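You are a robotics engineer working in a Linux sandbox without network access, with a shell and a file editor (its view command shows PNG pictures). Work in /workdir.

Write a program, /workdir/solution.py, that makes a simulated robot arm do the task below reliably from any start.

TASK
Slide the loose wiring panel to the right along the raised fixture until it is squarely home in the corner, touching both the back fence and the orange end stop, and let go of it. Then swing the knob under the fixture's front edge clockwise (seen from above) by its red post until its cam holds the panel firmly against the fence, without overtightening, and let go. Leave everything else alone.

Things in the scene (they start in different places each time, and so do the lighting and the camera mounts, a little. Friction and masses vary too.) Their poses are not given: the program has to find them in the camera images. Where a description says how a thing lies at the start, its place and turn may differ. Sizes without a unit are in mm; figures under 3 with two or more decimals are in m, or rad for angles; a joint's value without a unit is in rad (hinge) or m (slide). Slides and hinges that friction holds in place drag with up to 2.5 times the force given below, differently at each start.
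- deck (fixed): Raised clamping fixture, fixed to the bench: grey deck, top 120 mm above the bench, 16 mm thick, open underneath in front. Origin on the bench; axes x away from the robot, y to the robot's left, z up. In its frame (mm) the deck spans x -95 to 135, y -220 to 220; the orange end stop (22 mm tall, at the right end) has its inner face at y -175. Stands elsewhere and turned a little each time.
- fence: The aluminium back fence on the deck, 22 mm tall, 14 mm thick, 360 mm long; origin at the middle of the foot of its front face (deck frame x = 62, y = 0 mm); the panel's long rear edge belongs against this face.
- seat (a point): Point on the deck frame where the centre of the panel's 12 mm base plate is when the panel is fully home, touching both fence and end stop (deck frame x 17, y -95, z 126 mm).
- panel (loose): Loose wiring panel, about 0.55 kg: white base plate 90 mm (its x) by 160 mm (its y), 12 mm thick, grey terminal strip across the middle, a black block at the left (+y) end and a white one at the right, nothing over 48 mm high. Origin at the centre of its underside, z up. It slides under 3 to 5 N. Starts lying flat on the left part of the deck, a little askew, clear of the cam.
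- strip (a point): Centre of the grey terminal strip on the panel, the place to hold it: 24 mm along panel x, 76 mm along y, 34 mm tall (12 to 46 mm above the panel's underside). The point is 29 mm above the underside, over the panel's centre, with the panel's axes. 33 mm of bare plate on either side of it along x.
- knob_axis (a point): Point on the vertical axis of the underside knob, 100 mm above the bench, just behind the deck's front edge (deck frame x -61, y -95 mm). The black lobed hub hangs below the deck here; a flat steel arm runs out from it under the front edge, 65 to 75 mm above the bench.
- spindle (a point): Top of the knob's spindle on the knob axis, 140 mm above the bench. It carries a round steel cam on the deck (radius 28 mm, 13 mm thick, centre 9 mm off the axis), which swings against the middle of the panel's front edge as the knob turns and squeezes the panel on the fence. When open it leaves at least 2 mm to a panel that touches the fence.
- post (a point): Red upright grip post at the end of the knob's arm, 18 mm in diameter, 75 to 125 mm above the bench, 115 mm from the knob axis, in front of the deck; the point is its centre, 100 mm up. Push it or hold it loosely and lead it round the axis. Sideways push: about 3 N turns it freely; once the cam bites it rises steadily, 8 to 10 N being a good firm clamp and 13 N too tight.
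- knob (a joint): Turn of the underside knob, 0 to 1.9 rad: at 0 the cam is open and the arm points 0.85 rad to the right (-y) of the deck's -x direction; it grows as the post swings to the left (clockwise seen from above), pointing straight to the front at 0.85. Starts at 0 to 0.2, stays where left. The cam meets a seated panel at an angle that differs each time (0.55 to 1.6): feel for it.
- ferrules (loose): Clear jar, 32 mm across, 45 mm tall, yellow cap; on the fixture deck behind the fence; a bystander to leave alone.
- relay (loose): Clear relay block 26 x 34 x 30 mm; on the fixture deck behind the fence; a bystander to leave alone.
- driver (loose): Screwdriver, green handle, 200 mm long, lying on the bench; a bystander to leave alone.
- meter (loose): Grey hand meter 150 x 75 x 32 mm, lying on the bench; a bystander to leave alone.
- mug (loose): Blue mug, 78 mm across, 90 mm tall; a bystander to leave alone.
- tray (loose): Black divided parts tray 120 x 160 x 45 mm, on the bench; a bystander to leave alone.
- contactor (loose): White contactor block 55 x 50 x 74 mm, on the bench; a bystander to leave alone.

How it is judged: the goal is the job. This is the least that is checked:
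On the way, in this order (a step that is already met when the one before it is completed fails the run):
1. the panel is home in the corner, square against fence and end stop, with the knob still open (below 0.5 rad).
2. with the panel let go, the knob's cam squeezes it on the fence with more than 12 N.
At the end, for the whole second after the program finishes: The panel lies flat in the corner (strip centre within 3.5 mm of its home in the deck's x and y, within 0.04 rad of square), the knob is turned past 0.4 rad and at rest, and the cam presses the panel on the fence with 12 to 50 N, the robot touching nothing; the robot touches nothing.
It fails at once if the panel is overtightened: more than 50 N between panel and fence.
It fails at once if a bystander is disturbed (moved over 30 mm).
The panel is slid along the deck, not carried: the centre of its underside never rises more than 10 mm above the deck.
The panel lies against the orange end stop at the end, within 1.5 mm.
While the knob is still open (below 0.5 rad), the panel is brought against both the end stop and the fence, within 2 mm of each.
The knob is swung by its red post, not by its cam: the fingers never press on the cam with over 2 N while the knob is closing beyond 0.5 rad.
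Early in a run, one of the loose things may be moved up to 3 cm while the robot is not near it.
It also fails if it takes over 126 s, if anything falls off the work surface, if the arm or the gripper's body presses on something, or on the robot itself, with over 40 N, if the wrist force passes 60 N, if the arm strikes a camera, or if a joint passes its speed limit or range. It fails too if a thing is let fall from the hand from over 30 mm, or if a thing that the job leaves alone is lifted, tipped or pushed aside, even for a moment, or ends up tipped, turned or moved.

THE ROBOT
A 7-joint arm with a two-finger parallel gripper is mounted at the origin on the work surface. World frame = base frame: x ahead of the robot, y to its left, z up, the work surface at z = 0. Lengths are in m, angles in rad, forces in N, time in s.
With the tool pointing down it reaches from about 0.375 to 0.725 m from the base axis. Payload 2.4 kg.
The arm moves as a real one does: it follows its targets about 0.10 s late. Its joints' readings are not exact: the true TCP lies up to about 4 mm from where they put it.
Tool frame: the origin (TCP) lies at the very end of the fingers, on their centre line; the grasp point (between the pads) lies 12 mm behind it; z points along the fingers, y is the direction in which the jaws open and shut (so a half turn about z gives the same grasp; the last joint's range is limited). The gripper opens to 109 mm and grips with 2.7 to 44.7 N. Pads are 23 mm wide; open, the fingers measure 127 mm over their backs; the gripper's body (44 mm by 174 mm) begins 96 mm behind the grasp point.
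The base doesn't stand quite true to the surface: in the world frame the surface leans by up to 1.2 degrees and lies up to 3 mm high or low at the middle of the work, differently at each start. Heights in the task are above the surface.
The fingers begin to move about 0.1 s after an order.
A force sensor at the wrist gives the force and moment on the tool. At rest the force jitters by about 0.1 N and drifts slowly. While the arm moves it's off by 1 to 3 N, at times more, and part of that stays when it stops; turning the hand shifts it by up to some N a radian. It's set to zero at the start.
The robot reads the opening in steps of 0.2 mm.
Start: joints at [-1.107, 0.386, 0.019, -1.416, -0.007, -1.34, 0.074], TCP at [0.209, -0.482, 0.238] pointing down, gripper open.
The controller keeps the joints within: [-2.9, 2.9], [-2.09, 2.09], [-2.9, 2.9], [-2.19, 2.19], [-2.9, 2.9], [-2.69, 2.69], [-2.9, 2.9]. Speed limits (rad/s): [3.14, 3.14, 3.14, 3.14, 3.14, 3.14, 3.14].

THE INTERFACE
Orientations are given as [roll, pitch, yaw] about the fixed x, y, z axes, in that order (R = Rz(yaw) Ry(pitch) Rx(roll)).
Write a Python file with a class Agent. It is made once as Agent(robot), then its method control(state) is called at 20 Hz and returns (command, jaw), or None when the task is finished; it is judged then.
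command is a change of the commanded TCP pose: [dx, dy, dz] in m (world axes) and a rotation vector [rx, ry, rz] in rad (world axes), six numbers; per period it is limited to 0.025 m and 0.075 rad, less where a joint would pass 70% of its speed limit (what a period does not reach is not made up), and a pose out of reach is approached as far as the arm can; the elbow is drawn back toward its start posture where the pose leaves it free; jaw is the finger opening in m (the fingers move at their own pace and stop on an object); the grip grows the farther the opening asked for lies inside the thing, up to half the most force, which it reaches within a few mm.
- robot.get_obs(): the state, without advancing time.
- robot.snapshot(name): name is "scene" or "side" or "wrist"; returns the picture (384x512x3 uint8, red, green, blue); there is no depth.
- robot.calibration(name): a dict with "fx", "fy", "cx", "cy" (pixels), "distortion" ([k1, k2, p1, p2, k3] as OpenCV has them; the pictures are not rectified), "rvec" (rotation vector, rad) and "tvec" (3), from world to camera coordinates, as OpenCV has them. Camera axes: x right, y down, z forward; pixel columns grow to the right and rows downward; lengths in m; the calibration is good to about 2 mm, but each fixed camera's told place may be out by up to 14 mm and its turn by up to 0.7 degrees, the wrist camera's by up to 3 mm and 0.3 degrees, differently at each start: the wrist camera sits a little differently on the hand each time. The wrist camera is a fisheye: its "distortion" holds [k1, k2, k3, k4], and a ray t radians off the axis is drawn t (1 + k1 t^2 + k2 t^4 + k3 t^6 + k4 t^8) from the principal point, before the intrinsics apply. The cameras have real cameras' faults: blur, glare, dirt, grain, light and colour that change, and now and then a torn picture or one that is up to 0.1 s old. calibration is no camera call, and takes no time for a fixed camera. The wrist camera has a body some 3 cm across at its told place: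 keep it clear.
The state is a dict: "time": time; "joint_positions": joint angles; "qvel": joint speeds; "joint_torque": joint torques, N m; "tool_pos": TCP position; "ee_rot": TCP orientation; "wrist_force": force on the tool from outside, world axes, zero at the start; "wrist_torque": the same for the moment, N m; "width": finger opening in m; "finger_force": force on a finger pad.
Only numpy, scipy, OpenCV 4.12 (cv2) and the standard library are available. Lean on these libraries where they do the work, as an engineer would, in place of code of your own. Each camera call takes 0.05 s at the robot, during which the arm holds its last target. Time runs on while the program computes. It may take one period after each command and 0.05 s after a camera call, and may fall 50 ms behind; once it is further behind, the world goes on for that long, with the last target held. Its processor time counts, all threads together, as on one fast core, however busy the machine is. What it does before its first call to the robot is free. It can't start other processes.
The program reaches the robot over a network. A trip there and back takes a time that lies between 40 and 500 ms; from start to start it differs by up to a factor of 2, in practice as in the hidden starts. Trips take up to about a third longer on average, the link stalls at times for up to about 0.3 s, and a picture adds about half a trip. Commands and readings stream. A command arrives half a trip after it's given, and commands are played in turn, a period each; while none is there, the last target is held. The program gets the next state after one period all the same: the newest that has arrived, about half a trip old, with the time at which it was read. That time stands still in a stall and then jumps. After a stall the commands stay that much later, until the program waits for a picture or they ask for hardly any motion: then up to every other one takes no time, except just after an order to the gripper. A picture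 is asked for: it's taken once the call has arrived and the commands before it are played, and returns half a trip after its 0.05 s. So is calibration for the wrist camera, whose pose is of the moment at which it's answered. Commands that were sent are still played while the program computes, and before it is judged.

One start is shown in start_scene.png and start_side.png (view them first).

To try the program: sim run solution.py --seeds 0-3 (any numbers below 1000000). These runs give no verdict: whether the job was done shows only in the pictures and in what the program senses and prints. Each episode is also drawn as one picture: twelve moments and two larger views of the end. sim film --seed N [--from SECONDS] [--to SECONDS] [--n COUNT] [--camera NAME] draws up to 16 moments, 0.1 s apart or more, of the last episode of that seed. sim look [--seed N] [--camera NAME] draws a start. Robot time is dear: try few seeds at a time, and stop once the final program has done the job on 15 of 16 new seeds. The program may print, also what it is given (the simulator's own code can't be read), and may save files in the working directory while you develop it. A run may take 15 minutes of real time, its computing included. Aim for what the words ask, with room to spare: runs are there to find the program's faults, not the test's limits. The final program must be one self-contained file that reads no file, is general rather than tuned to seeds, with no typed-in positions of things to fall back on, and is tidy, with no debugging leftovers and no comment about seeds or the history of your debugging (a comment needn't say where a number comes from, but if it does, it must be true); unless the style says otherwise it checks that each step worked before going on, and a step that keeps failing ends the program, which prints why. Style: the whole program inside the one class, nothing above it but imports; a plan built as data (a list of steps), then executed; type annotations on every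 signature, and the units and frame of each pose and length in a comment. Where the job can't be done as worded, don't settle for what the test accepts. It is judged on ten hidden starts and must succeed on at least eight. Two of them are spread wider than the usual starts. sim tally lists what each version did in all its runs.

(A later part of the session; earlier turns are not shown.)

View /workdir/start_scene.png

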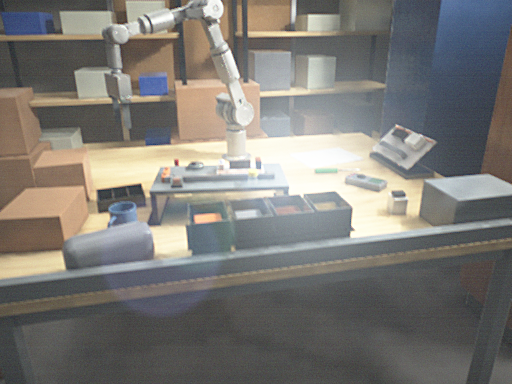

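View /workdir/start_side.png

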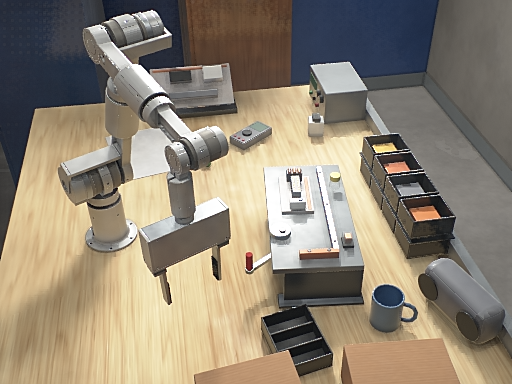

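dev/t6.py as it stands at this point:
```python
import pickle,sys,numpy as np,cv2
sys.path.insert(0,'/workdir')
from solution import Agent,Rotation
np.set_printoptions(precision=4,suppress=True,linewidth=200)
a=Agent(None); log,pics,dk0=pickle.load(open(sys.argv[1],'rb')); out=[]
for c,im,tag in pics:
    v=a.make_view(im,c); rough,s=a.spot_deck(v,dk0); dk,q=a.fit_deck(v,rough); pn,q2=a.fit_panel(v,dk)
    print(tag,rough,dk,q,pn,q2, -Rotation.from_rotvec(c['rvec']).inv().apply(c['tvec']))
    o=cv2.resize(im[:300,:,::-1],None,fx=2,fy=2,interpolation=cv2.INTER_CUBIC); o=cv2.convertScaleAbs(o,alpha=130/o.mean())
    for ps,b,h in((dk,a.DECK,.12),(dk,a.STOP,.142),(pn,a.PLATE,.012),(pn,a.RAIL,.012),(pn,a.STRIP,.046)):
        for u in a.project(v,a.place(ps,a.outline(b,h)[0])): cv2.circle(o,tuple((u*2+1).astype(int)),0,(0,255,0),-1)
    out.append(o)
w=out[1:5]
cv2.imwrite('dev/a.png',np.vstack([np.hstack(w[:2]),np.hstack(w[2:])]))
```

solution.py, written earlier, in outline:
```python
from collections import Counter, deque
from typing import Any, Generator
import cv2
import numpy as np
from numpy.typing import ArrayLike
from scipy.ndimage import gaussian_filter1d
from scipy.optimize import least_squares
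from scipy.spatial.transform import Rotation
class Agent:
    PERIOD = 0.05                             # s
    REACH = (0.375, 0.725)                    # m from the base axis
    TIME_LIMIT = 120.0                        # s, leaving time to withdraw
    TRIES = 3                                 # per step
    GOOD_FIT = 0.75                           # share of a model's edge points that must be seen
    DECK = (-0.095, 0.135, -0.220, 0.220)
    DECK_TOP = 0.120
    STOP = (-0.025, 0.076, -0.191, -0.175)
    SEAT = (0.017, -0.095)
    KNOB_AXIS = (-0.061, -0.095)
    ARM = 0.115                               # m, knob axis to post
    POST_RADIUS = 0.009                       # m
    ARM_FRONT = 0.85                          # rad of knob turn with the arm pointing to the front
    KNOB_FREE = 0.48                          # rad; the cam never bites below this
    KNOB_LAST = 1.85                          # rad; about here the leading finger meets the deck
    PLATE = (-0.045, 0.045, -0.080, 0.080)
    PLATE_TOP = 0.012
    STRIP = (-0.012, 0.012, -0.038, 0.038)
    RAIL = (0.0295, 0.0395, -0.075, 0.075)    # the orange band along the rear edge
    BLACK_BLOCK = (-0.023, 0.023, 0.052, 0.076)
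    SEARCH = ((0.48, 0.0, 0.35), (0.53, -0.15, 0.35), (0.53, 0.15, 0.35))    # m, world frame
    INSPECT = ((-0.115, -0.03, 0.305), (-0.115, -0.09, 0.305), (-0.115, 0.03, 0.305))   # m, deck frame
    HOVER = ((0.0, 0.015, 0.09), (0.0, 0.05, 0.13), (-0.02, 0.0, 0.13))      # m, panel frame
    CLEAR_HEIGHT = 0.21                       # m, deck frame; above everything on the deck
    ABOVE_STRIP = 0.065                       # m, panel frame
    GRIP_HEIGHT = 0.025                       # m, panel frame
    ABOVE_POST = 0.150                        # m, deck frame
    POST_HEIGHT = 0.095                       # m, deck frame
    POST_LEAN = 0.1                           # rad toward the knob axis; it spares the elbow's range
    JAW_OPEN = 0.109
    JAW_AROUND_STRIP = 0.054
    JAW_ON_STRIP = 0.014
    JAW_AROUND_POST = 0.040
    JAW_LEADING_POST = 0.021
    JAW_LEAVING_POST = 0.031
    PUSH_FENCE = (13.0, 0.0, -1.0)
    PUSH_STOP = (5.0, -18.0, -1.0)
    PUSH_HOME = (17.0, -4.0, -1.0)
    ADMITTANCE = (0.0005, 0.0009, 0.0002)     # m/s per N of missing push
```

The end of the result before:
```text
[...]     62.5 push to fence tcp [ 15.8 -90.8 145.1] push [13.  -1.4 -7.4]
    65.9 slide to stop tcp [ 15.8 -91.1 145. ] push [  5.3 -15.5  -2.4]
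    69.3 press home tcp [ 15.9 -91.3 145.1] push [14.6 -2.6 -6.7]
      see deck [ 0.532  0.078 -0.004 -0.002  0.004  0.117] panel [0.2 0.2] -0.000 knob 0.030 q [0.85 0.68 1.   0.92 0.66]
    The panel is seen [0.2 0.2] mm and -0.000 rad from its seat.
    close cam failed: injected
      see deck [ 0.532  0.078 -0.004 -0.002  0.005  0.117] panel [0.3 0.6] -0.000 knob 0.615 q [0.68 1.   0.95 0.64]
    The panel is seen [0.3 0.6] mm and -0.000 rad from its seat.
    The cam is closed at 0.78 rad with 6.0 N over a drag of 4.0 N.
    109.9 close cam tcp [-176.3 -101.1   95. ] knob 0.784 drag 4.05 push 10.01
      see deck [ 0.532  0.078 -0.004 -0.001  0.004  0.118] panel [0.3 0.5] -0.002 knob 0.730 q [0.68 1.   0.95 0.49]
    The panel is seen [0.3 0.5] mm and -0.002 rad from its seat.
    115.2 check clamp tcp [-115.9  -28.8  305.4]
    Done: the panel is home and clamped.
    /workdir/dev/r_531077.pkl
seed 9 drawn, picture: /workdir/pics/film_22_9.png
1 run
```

```bash
cd /workdir; sim run solution.py --seeds 2000-2007 | grep -v drawn
```

```text
seed 2000: ran (78.58 s, 1.05 s of it while the program computed)
  peaks (forces smoothed over 0.04 s; joint_speed as a share of its limit): {'wrist_N': 17.66, 'joint_speed': 0.42}
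  printed:
    The panel is seen [1.2 1.9] mm and 0.004 rad from its seat.
    The cam is closed at 1.54 rad with 6.2 N over a drag of 5.8 N.
    The panel is seen [1.2 2.1] mm and 0.004 rad from its seat.
    Done: the panel is home and clamped.
seed 2001: ran (69.73 s, 1.13 s of it while the program computed)
  peaks (forces smoothed over 0.04 s; joint_speed as a share of its limit): {'wrist_N': 22.01, 'joint_speed': 0.45}
  printed:
    The panel is seen [1.8 0.2] mm and -0.002 rad from its seat.
    The cam is closed at 0.90 rad with 5.9 N over a drag of 5.5 N.
    The panel is seen [2.  0.4] mm and -0.004 rad from its seat.
    Done: the panel is home and clamped.
seed 2002: ran (75.58 s, 1.08 s of it while the program computed)
  peaks (forces smoothed over 0.04 s; joint_speed as a share of its limit): {'wrist_N': 18.17, 'joint_speed': 0.44}
  printed:
    The panel is seen [ 1.5 -2.4] mm and -0.001 rad from its seat.
    The cam is closed at 1.38 rad with 5.9 N over a drag of 5.3 N.
    The panel is seen [ 1.6 -2.4] mm and -0.002 rad from its seat.
    Done: the panel is home and clamped.
seed 2003: ran (77.18 s, 1.12 s of it while the program computed)
  peaks (forces smoothed over 0.04 s; joint_speed as a share of its limit): {'wrist_N': 20.24, 'joint_speed': 0.44}
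  printed:
    The panel is seen [1.3 0.3] mm and 0.002 rad from its seat.
    The cam is closed at 1.40 rad with 6.3 N over a drag of 5.9 N.
    The panel is seen [ 1.5 -0.1] mm and -0.000 rad from its seat.
    Done: the panel is home and clamped.
seed 2004: ran (77.87 s, 1.06 s of it while the program computed)
  peaks (forces smoothed over 0.04 s; joint_speed as a share of its limit): {'wrist_N': 18.93, 'joint_speed': 0.45}
  printed:
    The panel is seen [ 0.4 -0.6] mm and 0.002 rad from its seat.
    The cam is closed at 1.33 rad with 6.3 N over a drag of 3.1 N.
    The panel is seen [ 0.3 -0.8] mm and -0.000 rad from its seat.
    Done: the panel is home and clamped.
seed 2005: ran (74.49 s, 1.04 s of it while the program computed)
  peaks (forces smoothed over 0.04 s; joint_speed as a share of its limit): {'wrist_N': 19.37, 'joint_speed': 0.45}
  printed:
    The panel is seen [-0.1 -0.5] mm and -0.001 rad from its seat.
    The cam is closed at 1.40 rad with 6.2 N over a drag of 4.4 N.
    The panel is seen [-0.  -0.2] mm and 0.001 rad from its seat.
    Done: the panel is home and clamped.
seed 2006: ran (76.91 s, 1.07 s of it while the program computed)
  peaks (forces smoothed over 0.04 s; joint_speed as a share of its limit): {'wrist_N': 17.43, 'joint_speed': 0.45}
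  printed:
    The panel is seen [1.1 0.1] mm and 0.003 rad from its seat.
    The cam is closed at 1.27 rad with 6.0 N over a drag of 5.2 N.
    The panel is seen [0.8 0.9] mm and 0.002 rad from its seat.
    Done: the panel is home and clamped.
seed 2007: ran (74.74 s, 1.07 s of it while the program computed)
  peaks (forces smoothed over 0.04 s; joint_speed as a share of its limit): {'wrist_N': 20.62, 'joint_speed': 0.43}
  printed:
    The panel is seen [ 0.2 -0.3] mm and 0.001 rad from its seat.
    The cam is closed at 0.94 rad with 6.7 N over a drag of 5.2 N.
    The panel is seen [ 0.3 -0.5] mm and 0.002 rad from its seat.
    Done: the panel is home and clamped.
8 run
```

```bash
cd /workdir; sim film --seed 2000 --from 40 --to 43 --n 4 --camera wrist; sim run solution.py --seeds 2008-2015
```

```text
picture: /workdir/pics/part_0_2000.png
seed 2008: ran (70.73 s, 1.06 s of it while the program computed)
  peaks (forces smoothed over 0.04 s; joint_speed as a share of its limit): {'wrist_N': 17.75, 'joint_speed': 0.43}
  printed:
    The panel is seen [ 0.8 -1. ] mm and -0.002 rad from its seat.
    The cam is closed at 0.93 rad with 6.2 N over a drag of 4.8 N.
    The panel is seen [ 0.8 -0.9] mm and -0.003 rad from its seat.
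    Done: the panel is home and clamped.
seed 2009: ran (73.89 s, 1.07 s of it while the program computed)
  peaks (forces smoothed over 0.04 s; joint_speed as a share of its limit): {'wrist_N': 17.73, 'joint_speed': 0.42}
  printed:
    The panel is seen [1.6 0. ] mm and 0.000 rad from its seat.
    The cam is closed at 1.19 rad with 6.3 N over a drag of 2.9 N.
    The panel is seen [ 1.6 -0.2] mm and -0.002 rad from its seat.
    Done: the panel is home and clamped.
seed 2010: ran (75.38 s, 1.12 s of it while the program computed)
  peaks (forces smoothed over 0.04 s; joint_speed as a share of its limit): {'wrist_N': 17.79, 'joint_speed': 0.44}
  printed:
    The panel is seen [0.8 0.2] mm and -0.001 rad from its seat.
    The cam is closed at 1.15 rad with 6.1 N over a drag of 4.5 N.
    The panel is seen [ 0.9 -0. ] mm and -0.000 rad from its seat.
    Done: the panel is home and clamped.
seed 2011: ran (73.53 s, 1.06 s of it while the program computed)
  peaks (forces smoothed over 0.04 s; joint_speed as a share of its limit): {'wrist_N': 18.99, 'joint_speed': 0.43}
  printed:
    The panel is seen [ 0.6 -1.4] mm and -0.000 rad from its seat.
    The cam is closed at 1.32 rad with 6.2 N over a drag of 4.6 N.
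    The panel is seen [ 0.7 -1.2] mm and -0.002 rad from its seat.
    Done: the panel is home and clamped.
seed 2012: ran (73.57 s, 1.09 s of it while the program computed)
  peaks (forces smoothed over 0.04 s; joint_speed as a share of its limit): {'wrist_N': 18.88, 'joint_speed': 0.45}
  printed:
    The panel is seen [ 1.4 -0.5] mm and 0.001 rad from its seat.
    The cam is closed at 1.33 rad with 6.4 N over a drag of 2.7 N.
    The panel is seen [ 1.6 -0.1] mm and -0.002 rad from its seat.
    Done: the panel is home and clamped.
seed 2013: ran (74.2 s, 1.06 s of it while the program computed)
  peaks (forces smoothed over 0.04 s; joint_speed as a share of its limit): {'wrist_N': 19.44, 'joint_speed': 0.45}
  printed:
    The panel is seen [1.6 0.4] mm and 0.000 rad from its seat.
    The cam is closed at 1.29 rad with 6.0 N over a drag of 3.0 N.
    The panel is seen [ 1.7 -0.2] mm and 0.002 rad from its seat.
    Done: the panel is home and clamped.
seed 2014: ran (88.53 s, 1.81 s of it while the program computed)
  peaks (forces smoothed over 0.04 s; joint_speed as a share of its limit): {'wrist_N': 18.51, 'joint_speed': 0.43}
  printed:
    The panel is seen [ 1.2 -1.2] mm and -0.003 rad from its seat.
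    The cam is closed at 1.00 rad with 6.4 N over a drag of 4.9 N.
    The panel is seen [ 32.7 180.3] mm and 0.013 rad from its seat.
    check clamp failed: the panel is not home
    The panel is seen [ 33.  202.1] mm and 0.009 rad from its seat.
    check clamp failed: the panel is not home
    The panel is seen [ 32.  178.9] mm and 0.005 rad from its seat.
    check clamp failed: the panel is not home
    Giving up at 'check clamp': the panel is not home
seed 2015: ran (71.77 s, 1.27 s of it while the program computed)
  peaks (forces smoothed over 0.04 s; joint_speed as a share of its limit): {'wrist_N': 21.3, 'joint_speed': 0.47}
  printed:
    The panel is seen [0.5 1.1] mm and 0.002 rad from its seat.
    The cam is closed at 0.87 rad with 6.1 N over a drag of 3.7 N.
    The panel is seen [0.7 0.2] mm and -0.003 rad from its seat.
    Done: the panel is home and clamped.
seed 2008 drawn, picture: /workdir/pics/film_38_2008.png
seed 2009 drawn, picture: /workdir/pics/film_38_2009.png
seed 2010 drawn, picture: /workdir/pics/film_38_2010.png
seed 2011 drawn, picture: /workdir/pics/film_38_2011.png
seed 2012 drawn, picture: /workdir/pics/film_38_2012.png
seed 2013 drawn, picture: /workdir/pics/film_38_2013.png
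seed 2014 drawn, picture: /workdir/pics/film_38_2014.png
seed 2015 drawn, picture: /workdir/pics/film_38_2015.png
8 run
```

View /workdir/pics/film_38_2014.png

View /workdir/pics/part_0_2000.png

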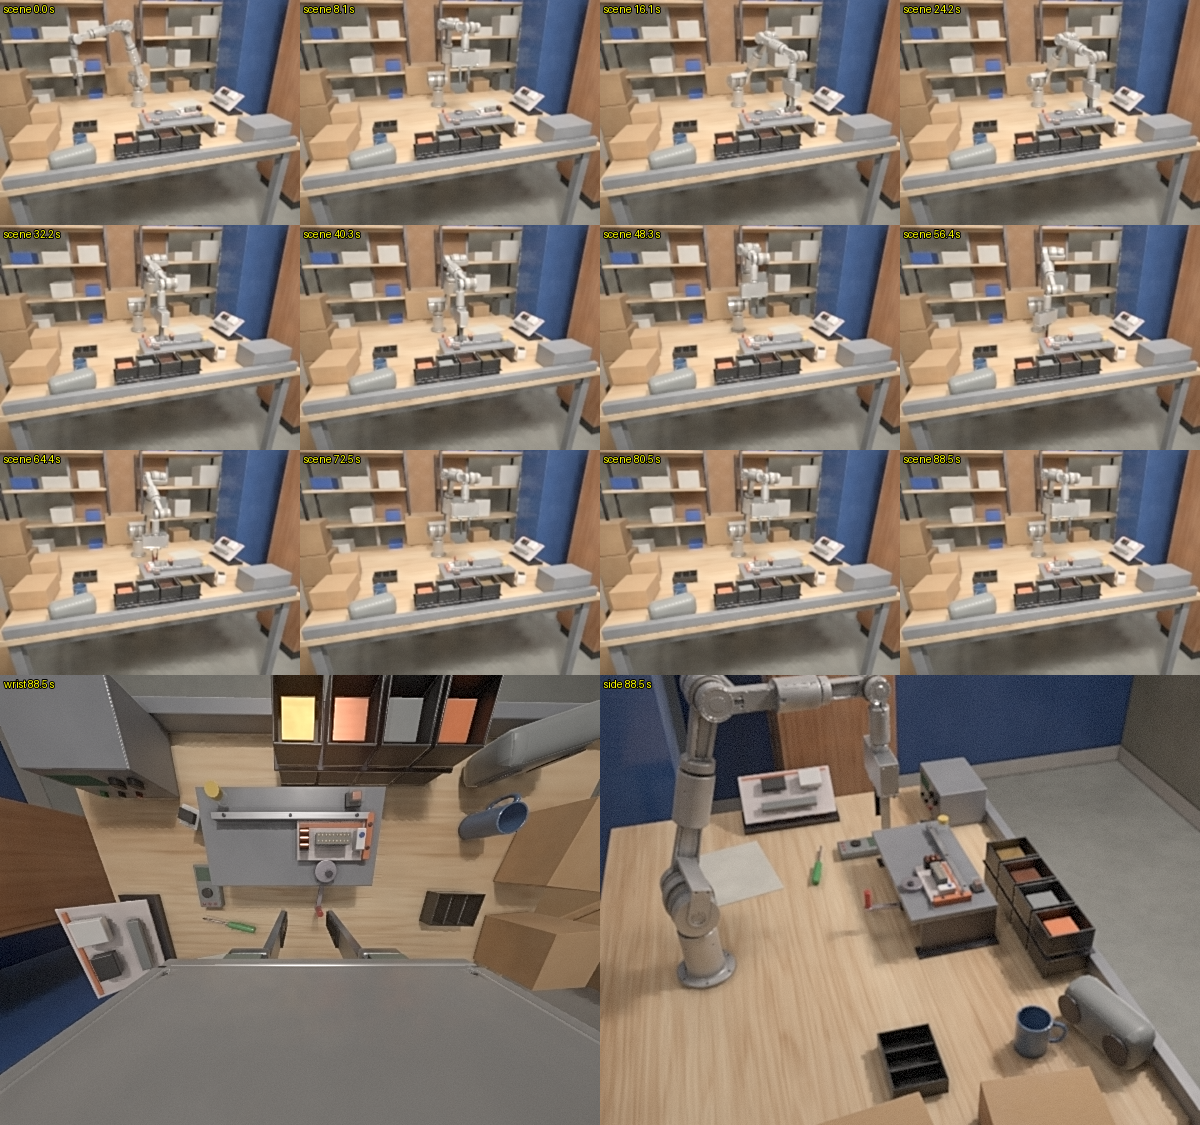

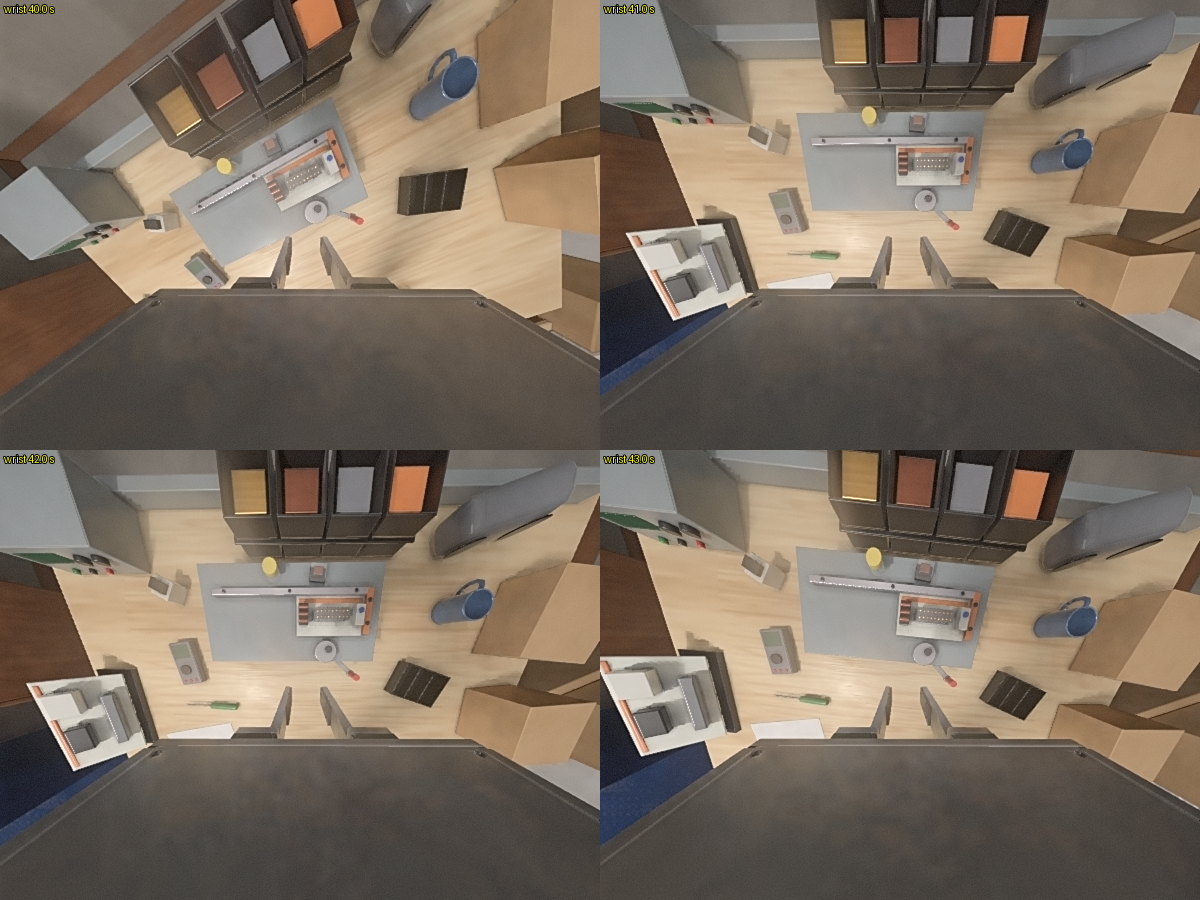

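```bash
cd /workdir; rm dev/r_*; cat solution.py dev/wrap.txt > dev/run.py; sim run dev/run.py --seeds 2014; f=$(ls dev/r_*); cp $f dev/keep; python3 dev/t6.py $f
```

View /workdir/dev/a.png

```text
seed 2014: ran (88.53 s, 1.81 s of it while the program computed)
  peaks (forces smoothed over 0.04 s; joint_speed as a share of its limit): {'wrist_N': 18.51, 'joint_speed': 0.43}
  printed:
      see deck [ 0.609  0.126 -0.004  0.013  0.001  0.018] panel [-15.8 204.9] 0.061 knob 0.070 q [0.56 0.65 1.   0.99 0.74]
    21.9 push to fence tcp [ 18.9 107.3 144.4] push [10.5  1.1 -5.2]
    33.9 slide to stop tcp [ 16.3 -97.8 143.2] push [  4.7 -15.9  -4.1]
    37.3 press home tcp [ 16.5 -98.  143.6] push [14.5 -3.8 -6.7]
      see deck [ 0.609  0.127 -0.004  0.013  0.     0.018] panel [ 1.2 -1.2] -0.003 knob 0.075 q [0.93 0.6  1.   0.71 0.71 0.63 1.   0.95 0.73]
    The panel is seen [ 1.2 -1.2] mm and -0.003 rad from its seat.
    The cam is closed at 1.00 rad with 6.4 N over a drag of 4.9 N.
    67.1 close cam tcp [-174.6  -76.1   94.8] knob 1.001 drag 4.87 push 11.29
      see deck [ 0.608  0.127 -0.005  0.016  0.002  0.017] panel [ 32.7 180.3] 0.013 knob 0.990 q [0.6  0.99 0.75 0.67]
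    The panel is seen [ 32.7 180.3] mm and 0.013 rad from its seat.
    check clamp failed: the panel is not home
      see deck [ 0.609  0.126 -0.005  0.015  0.002  0.018] panel [ 33.  202.1] 0.009 knob 0.990 q [0.6  0.99 0.8  0.67]
    The panel is seen [ 33.  202.1] mm and 0.009 rad from its seat.
    check clamp failed: the panel is not home
      see deck [ 0.609  0.126 -0.004  0.016  0.001  0.017] panel [ 32.  178.9] 0.005 knob 0.990 q [0.6  1.   0.85 0.67]
    The panel is seen [ 32.  178.9] mm and 0.005 rad from its seat.
    check clamp failed: the panel is not home
    Giving up at 'check clamp': the panel is not home
    /workdir/dev/r_608126.pkl
seed 2014 drawn, picture: /workdir/pics/film_39_2014.png
1 run
find_deck [0.604  0.1193 0.     0.     0.     0.017 ] [ 0.6073  0.1266 -0.0033  0.0102  0.0016  0.0164] 1.0 [0.6068 0.2347 0.1179 0.0102 0.0016 0.0783] 1.0 [0.5505 0.0056 0.5287]
Traceback (most recent call last):
  File "/workdir/dev/t6.py", line 11, in <module>
    for u in a.project(v,a.place(ps,a.outline(b,h)[0])): cv2.circle(o,tuple((u*2+1).astype(int)),0,(0,255,0),-1)
                         ~~~~~~~^^^^^^^^^^^^^^^^^^^^^^
  File "/workdir/solution.py", line 422, in place
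    return np.asarray(points, float) @ Rotation.from_euler("xyz", pose[3:]).as_matrix().T + pose[:3]
           ~~~~~~~~~~~~~~~~~~~~~~~~~~^~~~~~~~~~~~~~~~~~~~~~~~~~~~~~~~~~~~~~~~~~~~~~~~~~~~
ValueError: matmul: Input operand 1 has a mismatch in its core dimension 0, with gufunc signature (n?,k),(k,m?)->(n?,m?) (size 3 is different from 6)
```

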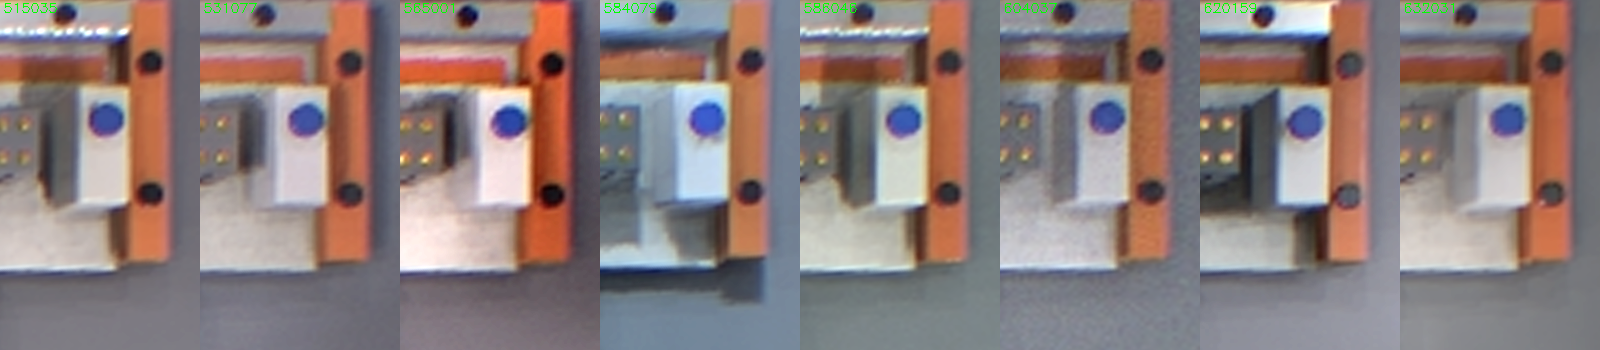

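```bash
cd /workdir; cat > dev/t10.py <<'E'
import pickle,sys,glob,numpy as np,cv2
sys.path.insert(0,'/workdir')
from solution import *
np.set_printoptions(precision=2,suppress=True,linewidth=200)
a=Agent(None); items=[]; out=[]
for f in sorted(glob.glob('dev/keep/*')):
  log,pics,dk0=pickle.load(open(f,'rb')); start=None
  for c,im,tag in pics[:6]:
    v=a.make_view(im,c); rough,s=a.spot_deck(v,dk0); dk,q=a.fit_deck(v,rough)
    if tag.startswith('check'): true=np.array(a.SEAT)
    else: true=a.local(dk,a.fit_panel(v,dk)[0][:3])[:2]
    items.append((f[-10:-4],tag,v,dk,true))
    if '608126' in f: out.append(cv2.resize(im[:200,100:420,::-1],None,fx=2,fy=2,interpolation=cv2.INTER_CUBIC))
cv2.imwrite('dev/a.png',np.vstack([np.hstack(out[:3]),np.hstack(out[3:6])]))
cell=.002; x,y=a.grid(.053,.088,cell); rail=a.inside(a.RAIL,x,y); dark=a.inside(a.STRIP,x,y)|a.inside(a.BLACK_BLOCK,x,y)
L=0.5*(a.inside(a.PLATE,x,y)&~rail)-.9*dark
X,Y=a.grid(.07+.052,.18+.088,cell)
res={}
for name,tag,v,dk,true in items:
  S={}
  for yaw in np.arange(-.48,.49,.04):
    fr=np.array([*a.place(dk,[0,0,.132]),0,0,dk[5]+yaw]); top=a.sample(v,('light','red'),a.place(fr,np.dstack([X,Y,X*0])))
    m=lambda t,M: cv2.matchTemplate(np.ascontiguousarray(t,'f4'),M.astype('f4'),cv2.TM_CCOEFF_NORMED)
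    sl=m(top[...,0],L); sr=m(top[...,1],rail)
    sc={'old':m(top,np.dstack([L,.6*rail])),'sum':(sl+sr)/2,'red':sr,'light':sl}
    for w in (3,5): sc['w%d'%w]=m(top*[1,w],np.dstack([L,.6*w*rail]))
    px,py=a.grid(cell*(sl.shape[0]//2),cell*(sl.shape[1]//2),cell); P=a.local(dk,a.place(fr,np.dstack([px,py,px*0])))[...,:2]
    d=np.abs(P-true).max(-1)
    for k,s in sc.items():
        t=S.setdefault(k,[-1,-1,0]); 
        if s[d<.008].max()>t[0]: t[0]=s[d<.008].max()
        t[1]=max(t[1],s[d>.02].max())
  for k in S: res.setdefault(k,[]).append(S[k][:2])
for k,r in res.items():
    r=np.array(r); i=(r[:,0]-r[:,1]).argmin(); print(k,'true min %.2f false max %.2f worst margin %.2f'%(r[:,0].min(),r[:,1].max(),(r[:,0]-r[:,1]).min()),items[i][:2],len(r))
E
python3 dev/t10.py
```

View /workdir/dev/a.png

```text
old true min 0.37 false max 0.51 worst margin -0.04 ('608126', 'check_seat') 54
sum true min 0.45 false max 0.62 worst margin 0.00 ('620159', 'measure_deck') 54
red true min 0.59 false max 0.79 worst margin -0.08 ('620159', 'measure_deck') 54
light true min 0.33 false max 0.48 worst margin -0.11 ('608126', 'check_seat') 54
w3 true min 0.50 false max 0.67 worst margin -0.01 ('620159', 'measure_deck') 54
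w5 true min 0.56 false max 0.74 worst margin -0.04 ('620159', 'measure_deck') 54
```

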